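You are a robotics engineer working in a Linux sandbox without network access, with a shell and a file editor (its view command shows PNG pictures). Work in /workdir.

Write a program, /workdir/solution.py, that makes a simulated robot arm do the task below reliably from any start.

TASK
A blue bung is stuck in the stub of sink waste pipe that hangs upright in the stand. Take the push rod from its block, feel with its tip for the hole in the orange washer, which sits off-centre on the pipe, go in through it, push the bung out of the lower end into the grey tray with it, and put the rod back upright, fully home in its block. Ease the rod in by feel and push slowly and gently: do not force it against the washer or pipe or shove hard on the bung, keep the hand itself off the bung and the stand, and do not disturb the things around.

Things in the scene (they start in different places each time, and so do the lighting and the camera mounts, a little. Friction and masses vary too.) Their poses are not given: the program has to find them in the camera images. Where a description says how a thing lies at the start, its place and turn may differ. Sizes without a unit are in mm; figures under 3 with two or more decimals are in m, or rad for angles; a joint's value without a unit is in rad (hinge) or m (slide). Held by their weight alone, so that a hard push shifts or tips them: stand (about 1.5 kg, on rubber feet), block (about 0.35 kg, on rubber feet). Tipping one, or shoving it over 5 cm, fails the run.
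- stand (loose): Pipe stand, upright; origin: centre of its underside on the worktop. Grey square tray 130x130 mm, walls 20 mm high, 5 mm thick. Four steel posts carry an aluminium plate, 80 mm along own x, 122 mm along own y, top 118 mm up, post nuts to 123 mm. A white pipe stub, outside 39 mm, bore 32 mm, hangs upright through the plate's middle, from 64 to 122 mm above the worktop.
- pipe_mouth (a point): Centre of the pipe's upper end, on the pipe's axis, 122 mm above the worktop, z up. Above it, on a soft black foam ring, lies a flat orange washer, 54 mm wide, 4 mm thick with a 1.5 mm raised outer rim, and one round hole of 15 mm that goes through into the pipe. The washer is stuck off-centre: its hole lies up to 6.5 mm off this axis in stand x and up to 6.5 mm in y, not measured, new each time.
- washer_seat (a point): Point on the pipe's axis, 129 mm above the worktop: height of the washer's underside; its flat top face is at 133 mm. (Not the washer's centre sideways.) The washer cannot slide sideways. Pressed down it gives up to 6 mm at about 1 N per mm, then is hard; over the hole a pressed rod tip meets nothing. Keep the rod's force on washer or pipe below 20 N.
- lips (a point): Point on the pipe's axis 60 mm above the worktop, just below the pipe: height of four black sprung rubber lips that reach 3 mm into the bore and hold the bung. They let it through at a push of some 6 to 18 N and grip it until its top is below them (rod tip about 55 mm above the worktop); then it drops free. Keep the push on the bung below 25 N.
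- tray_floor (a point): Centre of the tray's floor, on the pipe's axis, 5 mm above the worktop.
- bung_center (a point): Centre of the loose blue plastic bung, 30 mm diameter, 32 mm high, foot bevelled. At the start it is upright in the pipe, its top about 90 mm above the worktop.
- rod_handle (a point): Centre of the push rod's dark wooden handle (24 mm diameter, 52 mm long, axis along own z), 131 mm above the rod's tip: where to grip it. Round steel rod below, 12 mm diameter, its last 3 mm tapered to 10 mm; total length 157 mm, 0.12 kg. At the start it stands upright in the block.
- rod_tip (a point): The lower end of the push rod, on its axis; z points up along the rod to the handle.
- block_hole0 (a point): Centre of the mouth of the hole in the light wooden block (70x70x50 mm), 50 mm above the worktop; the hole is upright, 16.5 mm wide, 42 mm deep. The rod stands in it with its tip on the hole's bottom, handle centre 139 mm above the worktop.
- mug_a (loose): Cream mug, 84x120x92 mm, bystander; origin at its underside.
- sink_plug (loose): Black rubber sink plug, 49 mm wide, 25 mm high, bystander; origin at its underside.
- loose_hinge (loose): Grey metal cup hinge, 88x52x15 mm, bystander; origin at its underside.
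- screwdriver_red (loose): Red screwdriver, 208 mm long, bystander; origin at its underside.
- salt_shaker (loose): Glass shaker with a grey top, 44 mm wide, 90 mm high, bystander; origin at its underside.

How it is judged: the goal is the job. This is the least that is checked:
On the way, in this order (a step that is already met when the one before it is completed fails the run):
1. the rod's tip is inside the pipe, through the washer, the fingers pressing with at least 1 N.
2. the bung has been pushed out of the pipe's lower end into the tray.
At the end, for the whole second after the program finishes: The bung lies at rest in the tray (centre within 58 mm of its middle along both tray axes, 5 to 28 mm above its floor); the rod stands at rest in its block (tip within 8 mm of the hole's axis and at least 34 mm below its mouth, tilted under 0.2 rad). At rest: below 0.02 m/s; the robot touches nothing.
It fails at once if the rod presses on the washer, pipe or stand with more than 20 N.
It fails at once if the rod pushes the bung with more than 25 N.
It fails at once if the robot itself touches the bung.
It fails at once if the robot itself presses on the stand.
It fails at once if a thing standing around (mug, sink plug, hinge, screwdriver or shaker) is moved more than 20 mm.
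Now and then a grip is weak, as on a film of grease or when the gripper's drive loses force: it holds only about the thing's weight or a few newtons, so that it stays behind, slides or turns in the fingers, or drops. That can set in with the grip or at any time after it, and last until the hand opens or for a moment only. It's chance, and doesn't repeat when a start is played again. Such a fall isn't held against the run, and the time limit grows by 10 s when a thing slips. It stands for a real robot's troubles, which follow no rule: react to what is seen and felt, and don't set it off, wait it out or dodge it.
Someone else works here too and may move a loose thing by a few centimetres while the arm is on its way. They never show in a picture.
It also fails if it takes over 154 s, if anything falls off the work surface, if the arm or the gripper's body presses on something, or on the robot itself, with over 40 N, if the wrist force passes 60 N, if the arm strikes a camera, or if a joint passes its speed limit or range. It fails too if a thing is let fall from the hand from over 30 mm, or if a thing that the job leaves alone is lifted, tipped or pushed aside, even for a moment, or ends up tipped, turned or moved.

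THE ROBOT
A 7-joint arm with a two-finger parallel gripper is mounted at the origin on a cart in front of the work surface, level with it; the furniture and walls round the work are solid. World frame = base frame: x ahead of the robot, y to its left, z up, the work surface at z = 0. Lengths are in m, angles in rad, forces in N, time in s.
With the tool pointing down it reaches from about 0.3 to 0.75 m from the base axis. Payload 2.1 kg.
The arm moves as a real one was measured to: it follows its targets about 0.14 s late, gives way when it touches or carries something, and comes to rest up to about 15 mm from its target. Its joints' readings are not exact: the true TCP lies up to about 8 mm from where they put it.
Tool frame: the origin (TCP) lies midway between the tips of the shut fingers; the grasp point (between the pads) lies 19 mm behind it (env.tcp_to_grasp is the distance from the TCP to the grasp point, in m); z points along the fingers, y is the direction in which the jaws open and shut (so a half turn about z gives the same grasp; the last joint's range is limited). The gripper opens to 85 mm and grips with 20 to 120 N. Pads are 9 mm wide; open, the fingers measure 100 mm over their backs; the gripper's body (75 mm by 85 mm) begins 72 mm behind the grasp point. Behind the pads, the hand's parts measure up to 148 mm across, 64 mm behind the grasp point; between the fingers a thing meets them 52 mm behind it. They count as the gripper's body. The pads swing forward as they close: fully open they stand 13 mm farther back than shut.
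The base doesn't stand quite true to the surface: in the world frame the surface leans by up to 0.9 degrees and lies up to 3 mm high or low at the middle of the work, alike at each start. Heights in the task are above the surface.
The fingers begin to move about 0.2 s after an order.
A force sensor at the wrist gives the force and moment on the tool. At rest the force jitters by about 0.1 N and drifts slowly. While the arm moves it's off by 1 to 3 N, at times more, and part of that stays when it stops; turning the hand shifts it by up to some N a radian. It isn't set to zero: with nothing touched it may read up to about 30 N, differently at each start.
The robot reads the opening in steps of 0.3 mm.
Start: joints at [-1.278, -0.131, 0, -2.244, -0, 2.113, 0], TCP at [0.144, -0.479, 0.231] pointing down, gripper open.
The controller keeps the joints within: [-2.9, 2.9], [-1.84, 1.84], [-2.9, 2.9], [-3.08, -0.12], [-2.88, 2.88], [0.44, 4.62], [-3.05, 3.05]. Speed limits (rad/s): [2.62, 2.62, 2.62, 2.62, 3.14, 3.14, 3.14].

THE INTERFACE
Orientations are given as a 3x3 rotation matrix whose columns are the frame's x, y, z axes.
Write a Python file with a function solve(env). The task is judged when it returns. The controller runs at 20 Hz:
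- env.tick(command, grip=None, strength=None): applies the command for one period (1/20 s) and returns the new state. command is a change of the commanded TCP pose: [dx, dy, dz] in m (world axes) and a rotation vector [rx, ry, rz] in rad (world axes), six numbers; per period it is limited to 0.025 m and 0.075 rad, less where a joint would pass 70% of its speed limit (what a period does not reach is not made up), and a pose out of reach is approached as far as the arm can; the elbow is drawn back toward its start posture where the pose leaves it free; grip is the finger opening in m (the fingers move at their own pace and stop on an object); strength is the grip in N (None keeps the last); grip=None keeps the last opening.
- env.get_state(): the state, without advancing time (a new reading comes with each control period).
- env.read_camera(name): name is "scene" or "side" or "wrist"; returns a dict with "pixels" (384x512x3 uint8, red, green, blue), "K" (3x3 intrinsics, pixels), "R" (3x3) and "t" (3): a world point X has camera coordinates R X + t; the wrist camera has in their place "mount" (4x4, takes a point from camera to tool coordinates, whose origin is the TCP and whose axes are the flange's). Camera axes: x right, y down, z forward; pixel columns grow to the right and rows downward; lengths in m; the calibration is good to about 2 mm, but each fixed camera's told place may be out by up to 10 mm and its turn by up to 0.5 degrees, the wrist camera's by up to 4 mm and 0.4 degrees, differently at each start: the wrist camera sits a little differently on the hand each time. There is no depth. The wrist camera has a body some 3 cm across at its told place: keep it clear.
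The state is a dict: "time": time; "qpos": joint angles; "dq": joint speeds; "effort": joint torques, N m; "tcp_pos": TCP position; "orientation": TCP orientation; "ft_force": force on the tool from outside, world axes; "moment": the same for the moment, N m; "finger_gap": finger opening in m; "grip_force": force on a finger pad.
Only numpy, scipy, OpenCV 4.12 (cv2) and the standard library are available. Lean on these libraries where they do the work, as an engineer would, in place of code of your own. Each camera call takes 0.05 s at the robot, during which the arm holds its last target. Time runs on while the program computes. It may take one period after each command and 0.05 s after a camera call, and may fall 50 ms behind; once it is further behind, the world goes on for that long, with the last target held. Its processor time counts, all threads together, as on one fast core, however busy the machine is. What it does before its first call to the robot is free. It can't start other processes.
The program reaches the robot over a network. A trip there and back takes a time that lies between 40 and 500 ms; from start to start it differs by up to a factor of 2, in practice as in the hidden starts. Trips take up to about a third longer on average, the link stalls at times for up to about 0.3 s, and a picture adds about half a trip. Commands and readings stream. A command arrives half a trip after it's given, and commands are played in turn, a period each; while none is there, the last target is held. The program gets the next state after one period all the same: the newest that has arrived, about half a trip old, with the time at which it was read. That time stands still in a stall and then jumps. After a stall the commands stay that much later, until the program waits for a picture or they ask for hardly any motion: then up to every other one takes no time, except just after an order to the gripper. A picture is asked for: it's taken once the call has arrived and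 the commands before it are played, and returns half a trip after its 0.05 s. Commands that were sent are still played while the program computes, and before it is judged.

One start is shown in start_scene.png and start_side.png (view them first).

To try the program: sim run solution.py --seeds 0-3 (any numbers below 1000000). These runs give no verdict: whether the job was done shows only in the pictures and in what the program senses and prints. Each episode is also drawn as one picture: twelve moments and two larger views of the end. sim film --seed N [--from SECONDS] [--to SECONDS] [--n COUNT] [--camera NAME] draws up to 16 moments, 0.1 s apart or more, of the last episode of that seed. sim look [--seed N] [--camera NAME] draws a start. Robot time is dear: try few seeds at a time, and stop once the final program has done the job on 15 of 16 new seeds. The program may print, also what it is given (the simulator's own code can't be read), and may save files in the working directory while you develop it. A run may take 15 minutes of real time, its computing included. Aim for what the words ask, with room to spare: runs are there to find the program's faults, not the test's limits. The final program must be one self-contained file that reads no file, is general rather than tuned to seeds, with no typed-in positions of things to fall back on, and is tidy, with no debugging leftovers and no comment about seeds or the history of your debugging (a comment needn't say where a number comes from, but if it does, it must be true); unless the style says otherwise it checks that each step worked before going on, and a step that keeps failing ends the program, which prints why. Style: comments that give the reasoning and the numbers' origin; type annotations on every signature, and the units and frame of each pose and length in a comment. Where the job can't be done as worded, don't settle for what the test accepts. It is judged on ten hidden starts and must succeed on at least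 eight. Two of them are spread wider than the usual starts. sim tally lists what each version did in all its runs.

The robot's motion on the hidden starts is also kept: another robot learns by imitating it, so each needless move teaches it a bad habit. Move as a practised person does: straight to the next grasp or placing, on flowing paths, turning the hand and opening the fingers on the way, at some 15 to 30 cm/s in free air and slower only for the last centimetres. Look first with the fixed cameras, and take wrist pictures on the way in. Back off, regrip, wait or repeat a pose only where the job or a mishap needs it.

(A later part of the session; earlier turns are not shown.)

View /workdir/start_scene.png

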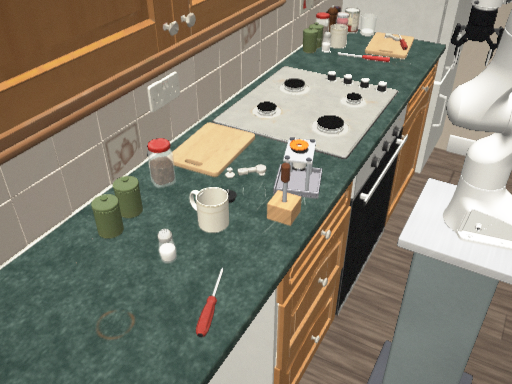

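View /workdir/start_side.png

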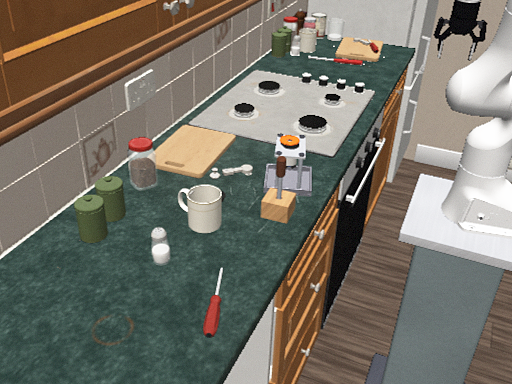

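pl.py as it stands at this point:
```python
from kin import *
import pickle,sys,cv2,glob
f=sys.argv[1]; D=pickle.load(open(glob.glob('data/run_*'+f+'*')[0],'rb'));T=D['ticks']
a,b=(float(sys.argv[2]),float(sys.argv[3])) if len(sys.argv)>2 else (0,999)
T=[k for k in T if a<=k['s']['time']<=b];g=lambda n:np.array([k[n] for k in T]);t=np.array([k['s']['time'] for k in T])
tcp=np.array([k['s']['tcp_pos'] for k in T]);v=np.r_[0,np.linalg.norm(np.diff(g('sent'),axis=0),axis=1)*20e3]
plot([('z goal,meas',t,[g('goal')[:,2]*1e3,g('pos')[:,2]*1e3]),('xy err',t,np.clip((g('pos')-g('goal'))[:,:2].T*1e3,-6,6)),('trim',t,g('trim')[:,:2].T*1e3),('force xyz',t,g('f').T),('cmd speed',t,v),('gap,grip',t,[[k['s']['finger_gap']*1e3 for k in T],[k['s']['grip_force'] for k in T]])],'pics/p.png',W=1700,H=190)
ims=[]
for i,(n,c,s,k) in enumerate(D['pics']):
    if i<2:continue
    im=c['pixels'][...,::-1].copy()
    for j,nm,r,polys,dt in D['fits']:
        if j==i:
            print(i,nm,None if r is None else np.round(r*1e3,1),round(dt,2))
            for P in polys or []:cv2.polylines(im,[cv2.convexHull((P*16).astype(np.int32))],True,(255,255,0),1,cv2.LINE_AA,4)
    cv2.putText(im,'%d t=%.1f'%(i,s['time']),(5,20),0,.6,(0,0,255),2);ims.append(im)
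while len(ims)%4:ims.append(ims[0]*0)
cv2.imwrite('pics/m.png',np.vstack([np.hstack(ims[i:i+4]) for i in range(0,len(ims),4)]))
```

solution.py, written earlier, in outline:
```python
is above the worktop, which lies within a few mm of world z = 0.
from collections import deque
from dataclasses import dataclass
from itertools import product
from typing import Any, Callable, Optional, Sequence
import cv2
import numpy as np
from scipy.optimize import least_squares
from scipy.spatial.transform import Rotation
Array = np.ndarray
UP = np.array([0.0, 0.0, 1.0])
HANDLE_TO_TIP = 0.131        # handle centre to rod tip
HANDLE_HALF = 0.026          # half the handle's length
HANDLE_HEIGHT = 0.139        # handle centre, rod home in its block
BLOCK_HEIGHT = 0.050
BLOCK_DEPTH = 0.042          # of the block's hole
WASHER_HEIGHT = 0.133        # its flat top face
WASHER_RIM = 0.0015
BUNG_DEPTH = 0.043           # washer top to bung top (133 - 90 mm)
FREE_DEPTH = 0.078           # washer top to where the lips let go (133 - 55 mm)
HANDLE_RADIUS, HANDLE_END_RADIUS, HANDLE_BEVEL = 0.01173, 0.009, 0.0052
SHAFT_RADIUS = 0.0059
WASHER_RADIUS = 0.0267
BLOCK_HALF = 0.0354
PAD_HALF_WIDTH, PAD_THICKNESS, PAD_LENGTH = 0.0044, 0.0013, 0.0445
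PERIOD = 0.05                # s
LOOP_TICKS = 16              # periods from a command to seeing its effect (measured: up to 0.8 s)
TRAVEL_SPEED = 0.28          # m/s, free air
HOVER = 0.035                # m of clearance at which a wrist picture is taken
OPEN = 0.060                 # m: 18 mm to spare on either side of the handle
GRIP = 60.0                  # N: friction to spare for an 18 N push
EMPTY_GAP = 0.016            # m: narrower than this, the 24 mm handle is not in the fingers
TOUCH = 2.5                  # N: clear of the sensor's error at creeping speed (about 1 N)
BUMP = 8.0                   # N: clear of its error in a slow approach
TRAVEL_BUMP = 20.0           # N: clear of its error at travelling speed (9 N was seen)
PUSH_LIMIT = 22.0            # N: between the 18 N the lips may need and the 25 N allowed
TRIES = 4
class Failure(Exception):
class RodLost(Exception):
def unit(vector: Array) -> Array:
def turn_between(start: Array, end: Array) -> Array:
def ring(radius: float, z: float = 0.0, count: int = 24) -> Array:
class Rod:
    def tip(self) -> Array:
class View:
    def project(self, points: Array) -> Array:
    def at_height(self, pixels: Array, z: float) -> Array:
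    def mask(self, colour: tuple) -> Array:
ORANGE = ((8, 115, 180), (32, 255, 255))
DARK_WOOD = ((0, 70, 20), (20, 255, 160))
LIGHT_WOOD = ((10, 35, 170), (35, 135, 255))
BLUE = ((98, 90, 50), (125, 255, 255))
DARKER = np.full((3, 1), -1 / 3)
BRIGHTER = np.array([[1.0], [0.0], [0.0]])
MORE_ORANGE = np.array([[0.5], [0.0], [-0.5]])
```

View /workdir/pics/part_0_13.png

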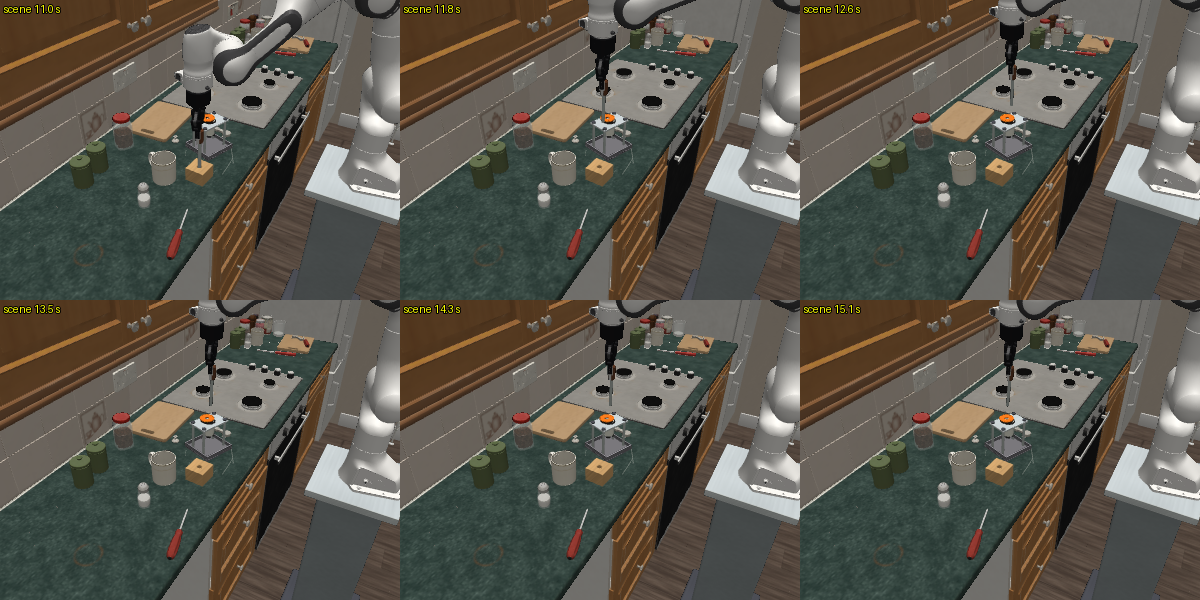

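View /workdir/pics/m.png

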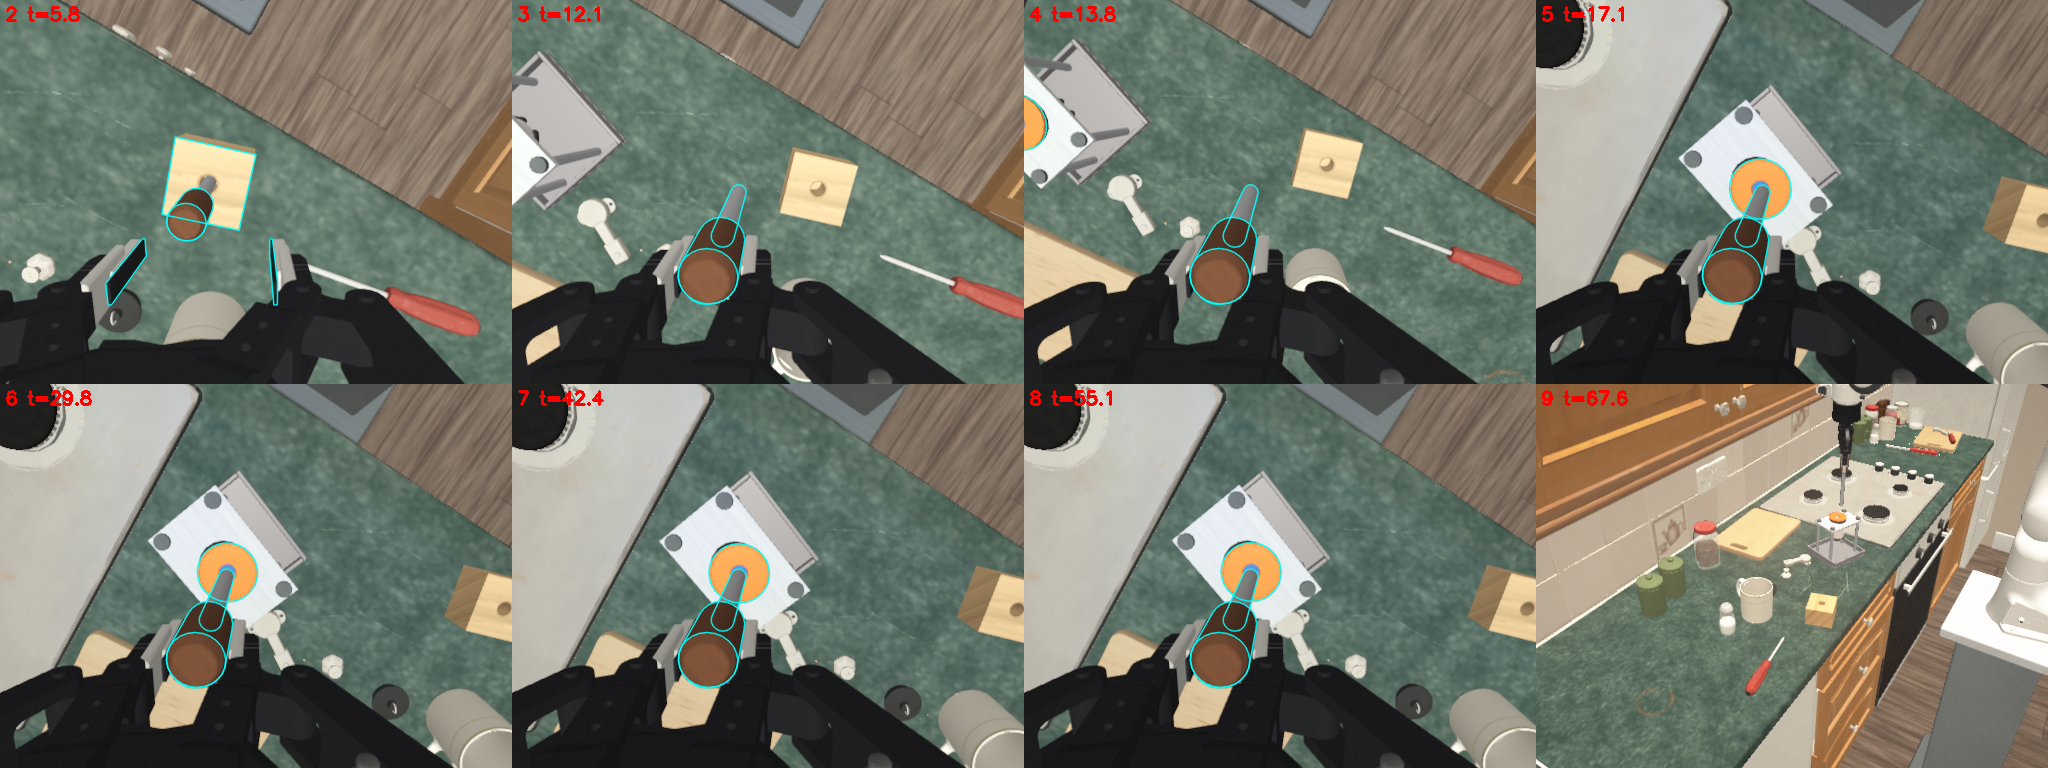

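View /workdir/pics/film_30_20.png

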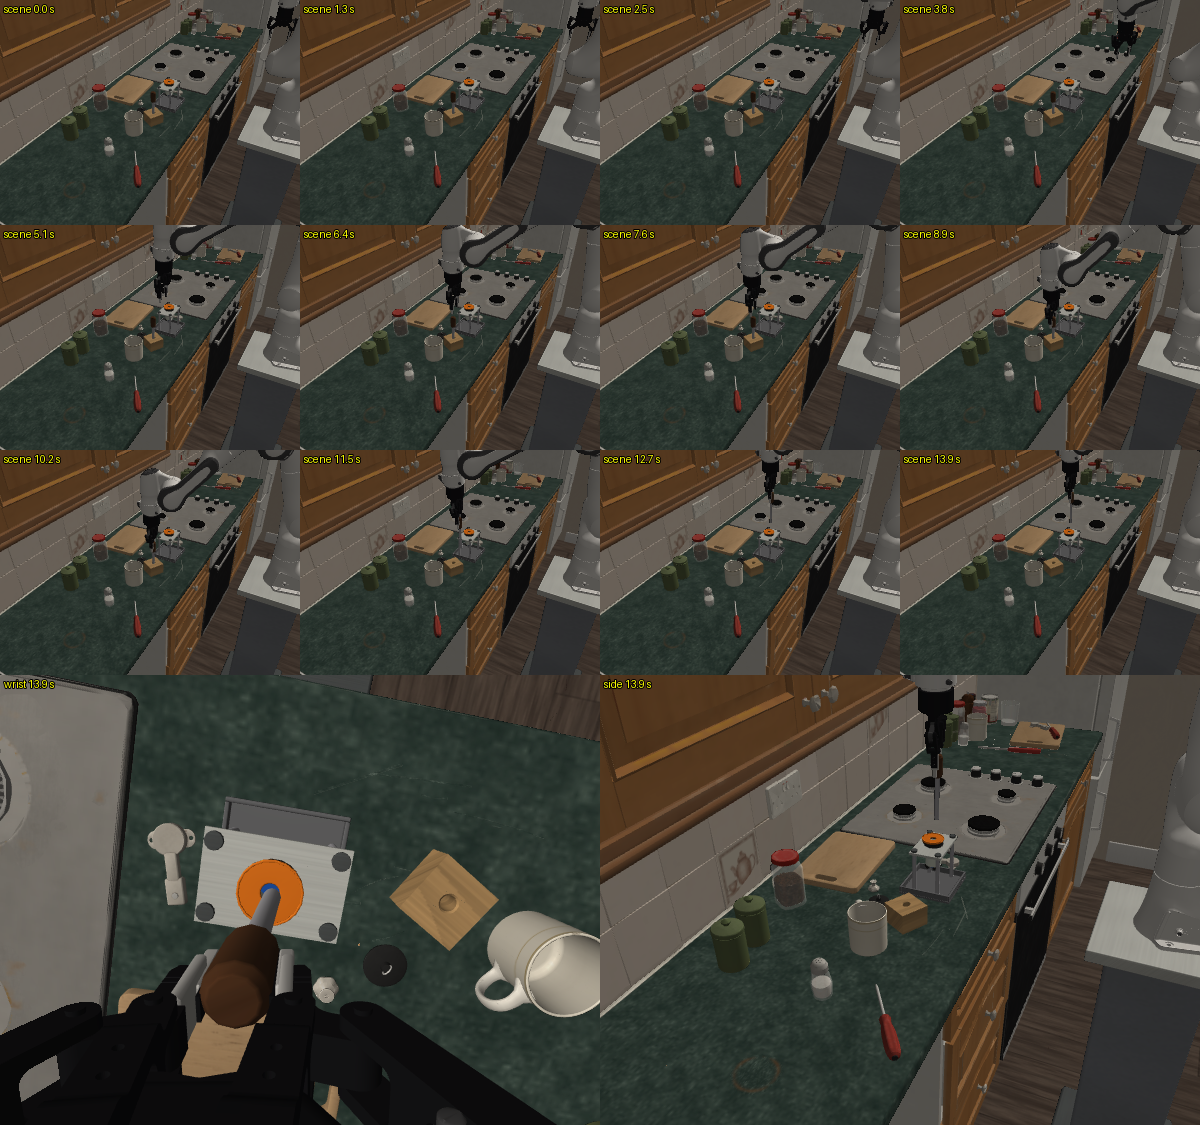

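```bash
cd /workdir; cat > t5.py <<'E'
import pickle,glob,cv2,numpy as np
import solution as S
np.set_printoptions(precision=3,suppress=True,linewidth=200)
def fv(c):return S.View(c['pixels'].astype(np.float32),c['K'],c['R'].T,-c['R'].T@c['t'])
for f in sorted(glob.glob('data/run_*')):
    D=pickle.load(open(f,'rb'));o=[]
    for i in (0,1):
        v=fv(D['pics'][i][1]);o+=[S.spot_washer(v),S.spot_handle(v)]
    w=[r for j,n,r,p,t in D['fits'] if n=='measure_washer' and r is not None];h=[r for j,n,r,p,t in D['fits'] if n=='measure_standing_rod' and r is not None]
    print(f[-9:],*[None if a is None else a[:2] for a in (o[0],o[2])],w[0] if w else None,'|',*[None if a is None else a[:2] for a in (o[1],o[3])],h[0] if h else None)
D=pickle.load(open('data/run_23916395365.pkl','rb'));E=pickle.load(open('data/run_23987247802.pkl','rb'));F=pickle.load(open('data/run_23943075914.pkl','rb'))
ims=[D['pics'][0][1],D['pics'][1][1],E['pics'][3][1],F['pics'][0][1]]
ims=[cv2.resize(c['pixels'][...,::-1],None,fx=2,fy=2,interpolation=cv2.INTER_CUBIC) for c in ims]
cv2.imwrite('pics/m.png',np.vstack([np.hstack(ims[:2]),np.hstack(ims[2:])]))
E
python3 t5.py
```

View /workdir/pics/m.png

```text
59842.pkl [0.452 0.071] [0.461 0.094] None | [0.409 0.334] [0.411 0.355] None
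75763.pkl [0.51  0.163] [0.509 0.151] None | [0.445 0.364] [0.441 0.352] None
09000.pkl [0.468 0.03 ] [0.49  0.026] [ 0.488 -0.004  0.131] | [0.407 0.372] [0.423 0.368] [0.42  0.351 0.139]
09711.pkl [0.48 0.08] [0.485 0.058] [0.482 0.075 0.133] | [0.432 0.239] [0.43  0.228] [0.432 0.238 0.14 ]
11954.pkl [0.475 0.06 ] [0.495 0.06 ] [0.482 0.064 0.132] | [0.506 0.258] [0.528 0.257] [0.515 0.258 0.138]
89844.pkl [0.518 0.102] [0.528 0.11 ] [0.524 0.116 0.133] | [0.373 0.288] [0.379 0.295] [0.377 0.29  0.14 ]
26890.pkl [0.473 0.05 ] [0.491 0.029] [0.486 0.02  0.132] | [0.484 0.378] [0.492 0.369] [0.491 0.364 0.139]
59504.pkl [0.464 0.113] [0.487 0.07 ] [0.48  0.079 0.133] | [0.387 0.333] [0.404 0.302] [0.4  0.31 0.14]
45311.pkl [0.462 0.201] [0.474 0.201] [0.487 0.2   0.136] | [0.414 0.442] [0.42  0.449] [0.43  0.439 0.141]
95365.pkl [0.359 0.441] [0.537 0.028] [ 0.55  -0.008  0.127] | [0.43  0.298] [0.429 0.314] [0.437 0.291 0.139]
75914.pkl [0.55  0.028] [0.571 0.038] None | [0.546 0.203] [0.56  0.212] [0.553 0.215 0.138]
82014.pkl [0.519 0.026] [0.507 0.006] [0.508 0.005 0.133] | [0.411 0.308] [0.399 0.292] [0.406 0.3   0.14 ]
00655.pkl [0.503 0.105] [0.505 0.115] [0.51  0.078 0.132] | [0.4   0.329] [0.405 0.33 ] [0.41  0.314 0.14 ]
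47802.pkl [0.465 0.017] [0.482 0.016] [0.477 0.013 0.131] | [0.503 0.281] [0.519 0.279] [0.513 0.268 0.139]
18123.pkl [0.512 0.013] [0.496 0.038] [0.518 0.014 0.133] | [0.398 0.3  ] [0.386 0.32 ] [0.401 0.307 0.14 ]
```

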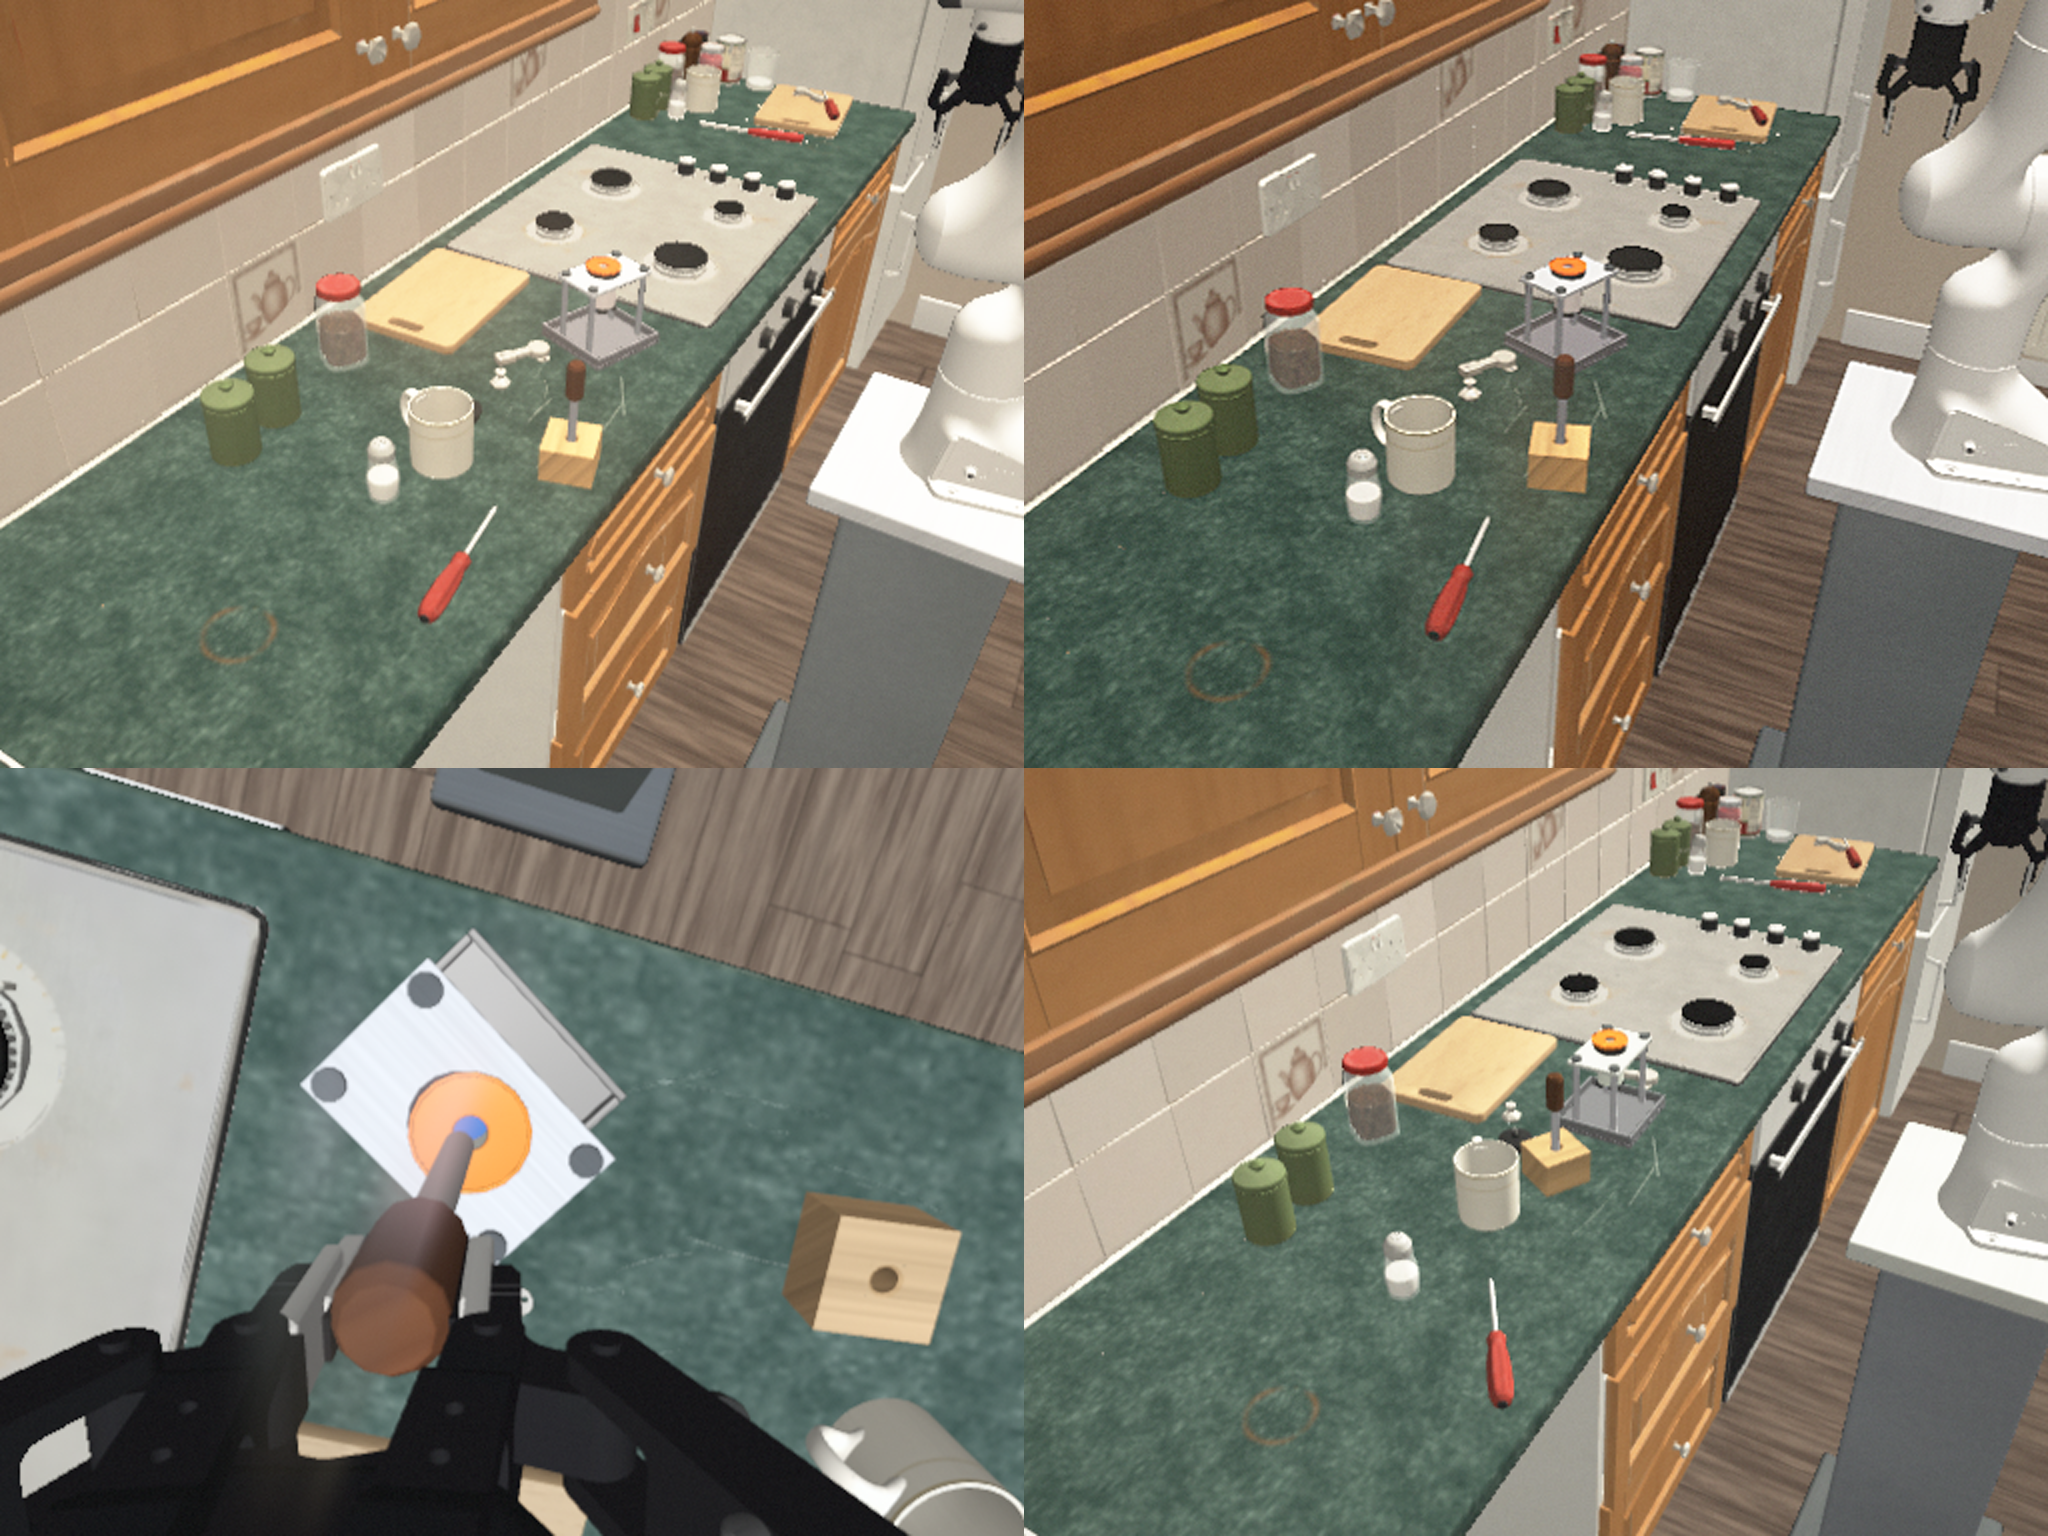

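```bash
cd /workdir; cat > t6.py <<'E'
import pickle,glob,cv2,numpy as np,sys
np.set_printoptions(precision=1,suppress=True,linewidth=200,floatmode='fixed')
for f in sorted(glob.glob('data/run_*')):
    if f[9:20]<sys.argv[1]:continue
    D=pickle.load(open(f,'rb'));T=D['ticks']
    for j,n,r,p,t in D['fits']:
        if n in('measure_washer','measure_block') and r is not None:
            i=D['pics'][j][3]
            if i<len(T) and T[i]['tag']=='feel_in':
                K=[]
                while T[i]['tag']=='feel_in':K.append(T[i]);i+=1
                E=np.array([k['pos']-r[:3] for k in K])*1e3
                print(f[-9:-4],n[8:14].ljust(6),'start',E[0],*[E[np.argmax(E[:,2]<h),:2] for h in(15,10,5,1,-4)],'trim',K[0]['trim'][:2]*1e3,K[-1]['trim'][:2]*1e3,'F %.1f'%max(k['f'][2] for k in K),'T %.1f'%(len(K)/20))
E
python3 t6.py 0; python3 pl.py 23907545311 13 28
```

View /workdir/pics/p.png

```text
09000 washer start [-4.3  5.0 36.3] [ 0.6 -4.3] [ 0.5 -4.7] [ 0.2 -3.7] [ 0.0 -2.0] [ 0.1 -0.2] trim [ 3.1 -2.4] [2.8 2.5] F 1.3 T 3.0
09000 block  start [-3.8 -0.8 30.4] [0.8 0.5] [1.0 0.7] [1.1 0.4] [ 0.9 -0.1] [ 0.7 -0.5] trim [4.1 0.1] [2.9 0.1] F 0.7 T 2.8
09711 washer start [-1.8  1.1 33.0] [ 1.0 -2.3] [ 1.0 -2.9] [ 0.5 -2.5] [ 0.3 -2.2] [ 0.4 -1.3] trim [ 3.5 -4.0] [2.7 0.0] F 0.7 T 2.9
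09711 block  start [-2.6 -3.9 37.7] [-1.0  2.0] [-1.1  2.3] [-0.6  1.6] [-0.5  1.2] [-0.5  1.1] trim [0.7 3.3] [2.2 0.4] F 1.2 T 3.0
11954 washer start [ 0.5  0.9 31.7] [-1.7 -1.4] [-2.8 -1.9] [-2.8 -1.8] [-1.8 -1.6] [ 0.2 -0.7] trim [-0.2 -1.3] [2.5 1.0] F 0.9 T 3.1
11954 block  start [-1.7 -0.4 30.3] [ 0.5 -0.4] [ 0.6 -0.4] [ 0.7 -0.5] [ 0.7 -0.7] [ 0.6 -0.9] trim [ 2.6 -1.6] [ 2.2 -0.1] F 0.3 T 2.8
89844 washer start [ -6.8 -13.8  17.0] [-4.7 -8.5] [-2.6 -4.0] [-1.4 -2.7] [ 0.8 -3.2] [ 3.6 -0.9] trim [ 5.8 -2.2] [-1.0  2.2] F 7.0 T 4.0
89844 block  start [-0.2 -5.2 33.4] [-1.3  2.4] [-1.5  2.8] [-1.5  2.7] [-1.1  1.8] [-1.1  1.7] trim [0.3 4.9] [2.6 1.2] F 0.3 T 2.8
26890 washer start [-2.3 10.8 32.6] [-2.3 -1.8] [-2.4 -2.3] [-1.6 -3.0] [-0.7 -2.8] [ 0.9 -1.3] trim [ 0.7 -3.7] [2.2 1.7] F 5.3 T 3.6
26890 block  start [-3.0 -4.5 27.8] [ 0.4 -1.2] [ 1.4 -0.8] [ 3.2 -1.0] [ 4.2 -0.4] [ 1.4 -0.1] trim [4.7 2.1] [-2.0  3.4] F 7.8 T 3.2
59504 washer start [-1.1  4.0 32.0] [ 0.6 -2.0] [ 0.6 -2.7] [ 0.4 -2.8] [ 0.4 -2.4] [ 0.6 -1.3] trim [ 3.7 -3.6] [2.8 0.1] F 1.1 T 2.8
59504 block  start [-2.5 -1.6 32.1] [-1.0  1.4] [-0.9  1.6] [-0.3  0.9] [-0.0  0.2] [-0.2  0.4] trim [2.2 1.1] [ 3.4 -0.2] F 1.0 T 2.6
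45311 washer start [ -1.2 -13.5  27.8] [-2.5 -2.7] [-1.9 -2.9] [-1.7 -3.1] [-0.8 -1.5] [0.9 0.3] trim [-1.2  1.3] [-2.7  3.3] F 7.5 T 8.4
45311 block  start [ 1.0 -1.5 29.6] [ 0.4 -0.2] [ 0.7 -0.3] [ 1.2 -1.0] [ 1.5 -1.2] [ 1.0 -0.9] trim [2.6 0.5] [0.2 2.6] F 0.7 T 2.6
95365 washer start [-6.0  1.4 28.4] [-4.4  0.6] [-4.0  0.1] [-4.0 -0.1] [-6.0  1.4] [-6.0  1.4] trim [8.8 0.2] [25.4  1.2] F 5.5 T 10.4
95365 washer start [-5.9 -1.0 35.8] [-4.9 -0.0] [-4.3  0.0] [-4.3  0.1] [-4.1  0.1] [-5.9 -1.0] trim [5.9 1.2] [23.5  1.7] F 4.5 T 10.4
95365 washer start [-6.3 -1.1 34.3] [-4.8 -0.3] [-4.2 -0.3] [-4.2 -0.2] [-4.0 -0.1] [-6.3 -1.1] trim [6.3 1.2] [23.7  2.5] F 4.3 T 10.4
95365 washer start [-5.9 -0.6 36.9] [-5.1 -0.5] [-4.3 -0.5] [-4.4 -0.5] [-4.2 -0.4] [-5.9 -0.6] trim [5.9 0.7] [24.0  3.2] F 4.2 T 10.5
82014 washer start [ 3.7 10.7 32.4] [ 0.1 -1.1] [-0.7 -1.3] [-0.6 -1.9] [-0.4 -1.8] [ 0.0 -1.9] trim [ 2.4 -1.9] [2.9 0.9] F 0.6 T 2.9
82014 block  start [-7.9 -1.5 36.5] [ 0.3 -0.3] [ 0.2 -0.1] [0.3 0.2] [0.1 0.1] [ 0.1 -0.0] trim [ 3.4 -0.6] [ 3.2 -0.4] F 1.2 T 3.0
00655 washer start [ 3.2 11.5 32.3] [ 1.2 -0.7] [ 0.2 -0.8] [-0.4 -1.0] [-0.5 -0.9] [-0.5 -2.1] trim [ 3.0 -3.4] [ 3.3 -1.6] F 0.8 T 2.6
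00655 block  start [-2.1 -2.5 31.6] [-1.0  1.3] [-1.1  1.6] [-0.7  1.5] [-0.4  0.8] [-0.4  0.7] trim [1.7 1.9] [3.1 0.1] F 0.8 T 2.6
47802 washer start [-2.8 -5.2 29.6] [-1.7 -0.8] [-1.7 -0.8] [-1.2 -0.5] [-0.4 -0.2] [1.5 1.7] trim [1.0 1.9] [1.5 2.1] F 2.8 T 3.0
47802 block  start [-1.7 -1.5 29.2] [ 0.8 -0.0] [ 1.0 -0.1] [ 1.1 -0.6] [ 0.9 -1.0] [ 0.8 -1.1] trim [ 3.5 -1.2] [2.1 0.5] F 0.6 T 2.7
18123 washer start [-3.2  6.5 32.2] [-0.2 -2.2] [-0.1 -2.6] [-0.1 -2.8] [-0.1 -2.1] [ 0.8 -0.6] trim [ 2.4 -1.7] [2.2 1.8] F 1.0 T 3.0
18123 block  start [-2.3 -0.1 32.5] [0.1 0.4] [0.1 0.6] [0.5 0.3] [0.3 0.2] [0.2 0.0] trim [3.0 0.2] [ 3.2 -0.3] F 0.5 T 3.0
2 measure_mount [-0.4 -3.2  3.1] 0.03
2 measure_block [ 431.7  440.    52.5 1321.6] 0.04
2 measure_standing_rod [430.5 439.1 141.3] 0.01
3 measure_held_rod [ -3.3   0.  -21.  -25.1  11.1] 0.03
3 measure_washer [486.7 200.4 136. ] 0.02
4 measure_held_rod [ -3.2   0.2 -20.9 -37.2  -1. ] 0.02
4 measure_block [ 430.6  440.5   53.2 1319.3] 0.07
5 measure_block [ 430.2  440.6   53.3 1319.8] 0.04
5 measure_standing_rod [428.9 439.2 141.9] 0.01
```

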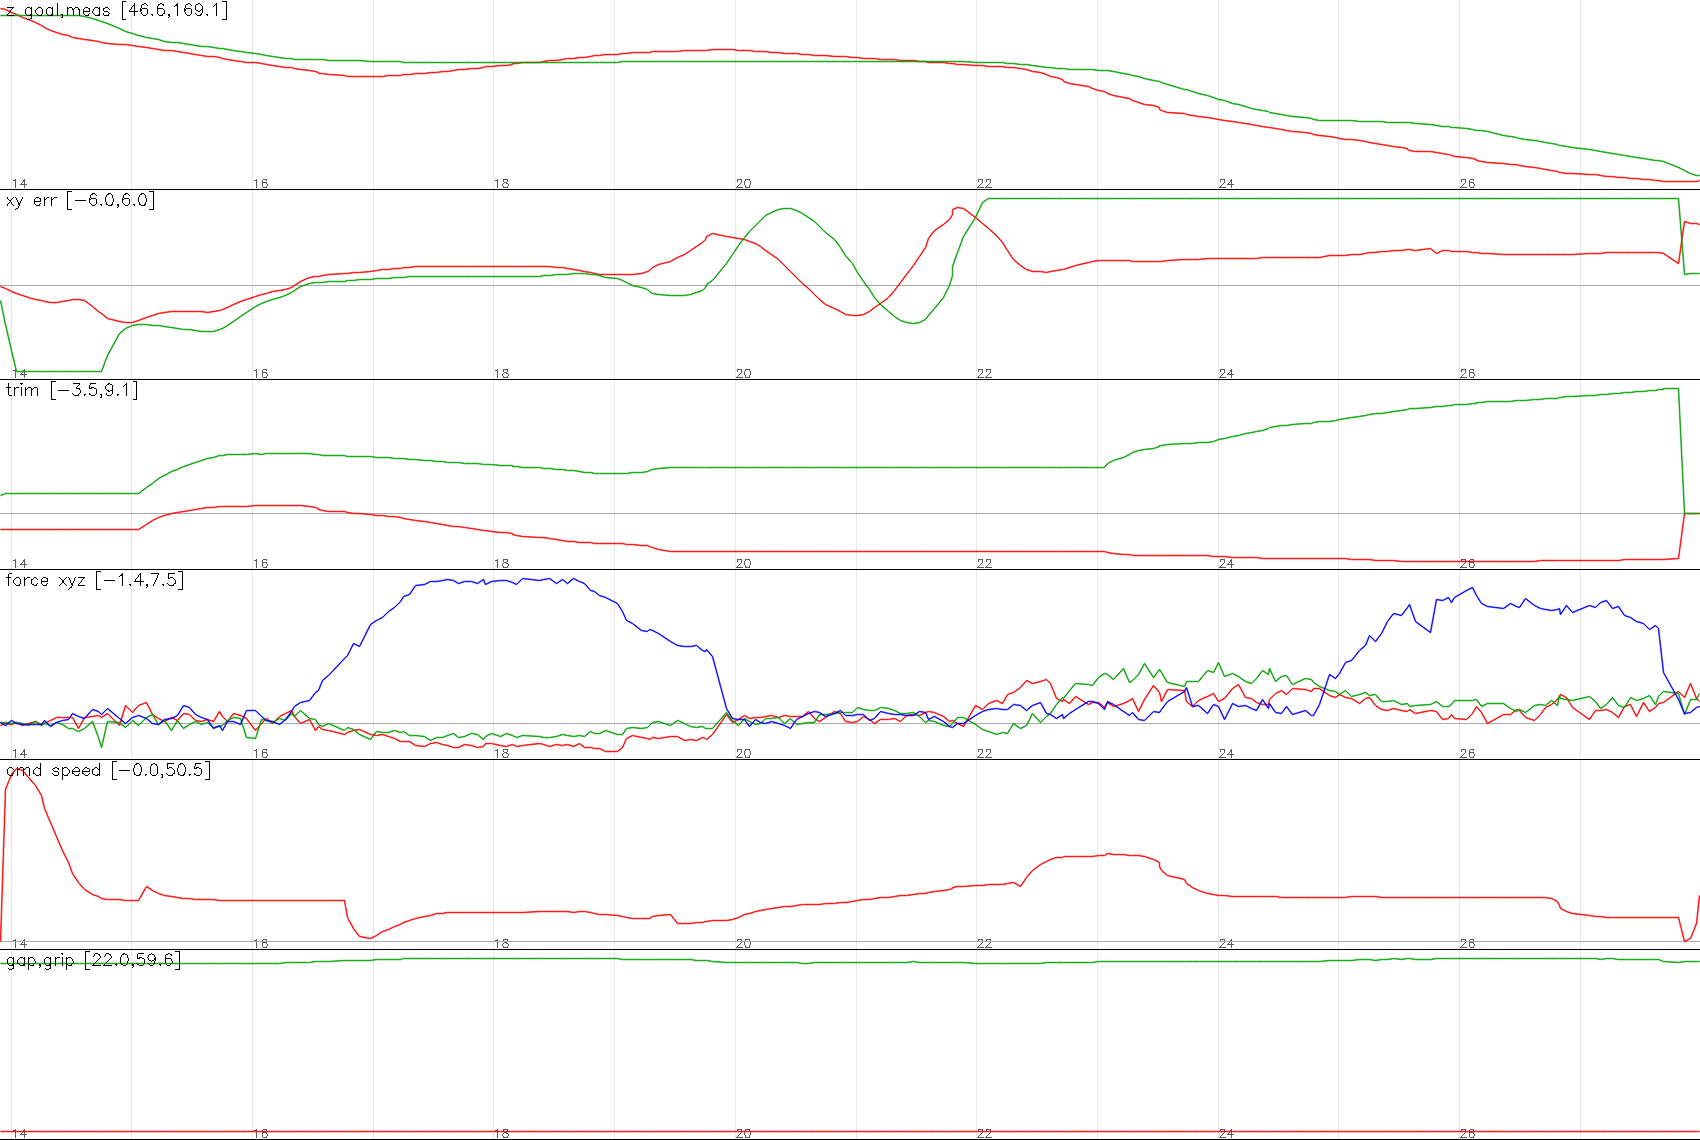

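```bash
cd /workdir; cat > t7.py <<'E'
import pickle,glob,cv2,numpy as np
import solution as S
np.set_printoptions(precision=3,suppress=True,linewidth=200)
def fv(c):return S.View(c['pixels'].astype(np.float32),c['K'],c['R'].T,-c['R'].T@c['t'])
D=pickle.load(open('data/run_23916395365.pkl','rb'));F=pickle.load(open('data/run_23943075914.pkl','rb'))
V=[fv(D['pics'][0][1]),fv(D['pics'][1][1]),fv(F['pics'][0][1])]
def ray(v,uv):d=v.axes@np.linalg.solve(v.K,[*uv,1]);return d/np.linalg.norm(d)
for name,uvs in (('knob',[(184,25),(161.5,12),(181,27)]),('knob2',[(202,17),(177,6),(197,19)]),('corner',[(298,8),(260,3),(294,3)])):
    A=0;b=0
    for v,uv in zip(V,uvs):d=ray(v,uv);M=np.eye(3)-np.outer(d,d);A=A+M;b=b+M@v.origin
    print(name,np.linalg.solve(A,b),[v.origin+ray(v,uv)*(.61-v.origin[0])/ray(v,uv)[0] for v,uv in zip(V,uvs)])
for uv in((0,152),(150,83),(280,22)):
    v=V[0];print('bottom edge at x=.63',v.origin+ray(v,uv)*(.63-v.origin[0])/ray(v,uv)[0])
for f in sorted(glob.glob('data/ex1_*.pkl')):
    P=pickle.load(open(f,'rb'))['pics']
    for k in (8,9):
        c,s=P[k][1],P[k][3];v=S.View(c['pixels'].astype(np.float32),c['K'],s['orientation']@c['mount'][:3,:3],s['tcp_pos']+s['orientation']@c['mount'][:3,3])
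        w=S.measure_washer(v,())
        w2=S.fit_outline(v,lambda x:[S.Part(x+np.vstack([S.ring(.0267,.0015,48),S.ring(.0267,-.004,48)]),S.MORE_ORANGE)],[w],[.008]*3)
        h=S.fit_outline(v,lambda x:[S.Part(x+S.ring(.0075),-S.MORE_ORANGE),S.Part(x+S.ring(.0075,-.004),-S.MORE_ORANGE)][:1]*2+[S.Part(w+S.ring(.0267,.0015,48),S.MORE_ORANGE)][:0],[w],[.005,.005,.00001]) 
        h=S.fit_outline(v,lambda x:[S.Part(x+S.ring(.0075),-S.MORE_ORANGE,False),S.Part(w+S.ring(.0267,.0015,48),S.MORE_ORANGE)],[w],[.005,.005,.00001]) 
        print(k,w*1e3,(w2-w)*1e3,(h-w)*1e3,(w-v.origin)/(w-v.origin)[2])
E
python3 t7.py
```

```text
knob [0.697 0.315 0.506] [array([0.61 , 0.434, 0.551]), array([0.61 , 0.452, 0.545]), array([0.61 , 0.417, 0.554])]
knob2 [0.703 0.242 0.503] [array([0.61 , 0.374, 0.551]), array([0.61 , 0.396, 0.544]), array([0.61 , 0.362, 0.554])]
corner [ 0.742 -0.348  0.381] [array([ 0.61 , -0.069,  0.463]), array([ 0.61 , -0.024,  0.463]), array([ 0.61 , -0.086,  0.472])]
bottom edge at x=.63 [0.63  0.86  0.473]
bottom edge at x=.63 [0.63  0.526 0.459]
bottom edge at x=.63 [ 0.63  -0.005  0.438]
8 [490.014   0.113 131.265] [ 0.898 -0.142 -2.288] [-0.339  0.064 -0.   ] [-0.237  0.035  1.   ]
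9 [489.332   0.925 132.072] [ 1.421 -0.2   -2.539] [-0.169  0.069 -0.   ] [-0.344  0.045  1.   ]
8 [476.93   67.25  135.139] [ 1.168 -0.005 -2.795] [0.071 0.113 0.   ] [-0.265  0.005  1.   ]
9 [475.423  68.878 135.41 ] [ 1.754  0.085 -2.597] [-0.004  0.136 -0.   ] [-0.394 -0.007  1.   ]
8 [516.523 149.453 135.272] [ 0.932  0.07  -2.322] [-0.039 -0.088  0.   ] [-0.239 -0.024  1.   ]
9 [515.529 150.203 135.174] [ 1.402  0.141 -2.218] [-0.098 -0.115  0.   ] [-0.355 -0.044  1.   ]
```

```bash
cd /workdir; cat > t8.py <<'E'
import pickle,glob,cv2,numpy as np
import solution as S
def fv(c):return S.View(c['pixels'].astype(np.float32),c['K'],c['R'].T,-c['R'].T@c['t'])
ims=[]
for f in sorted(glob.glob('data/run_*'))[4:10]:
    D=pickle.load(open(f,'rb'));v=fv(D['pics'][0][1])
    y,x=np.meshgrid(np.linspace(.9,-.6,600),np.linspace(1.1,.2,360));im=S.sample(v.pixels,v.project(np.dstack([x,y,0*x]))).astype(np.uint8)[...,::-1].copy()
    for X in(.3,.6,.9,1.0):cv2.line(im,(0,int((1.1-X)*400)),(600,int((1.1-X)*400)),(0,0,255))
    y,z=np.meshgrid(np.linspace(.9,-.6,600),np.linspace(.7,.3,160));i2=S.sample(v.pixels,v.project(np.dstack([0*y+.635,y,z]))).astype(np.uint8)[...,::-1].copy()
    for Z in(.4,.45,.5):cv2.line(i2,(0,int((.7-Z)*400)),(600,int((.7-Z)*400)),(0,0,255))
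    ims.append(np.vstack([i2,im]))
cv2.imwrite('pics/m.png',np.vstack([np.hstack(ims[:3]),np.hstack(ims[3:])]))
E
python3 t8.py
```

View /workdir/pics/m.png

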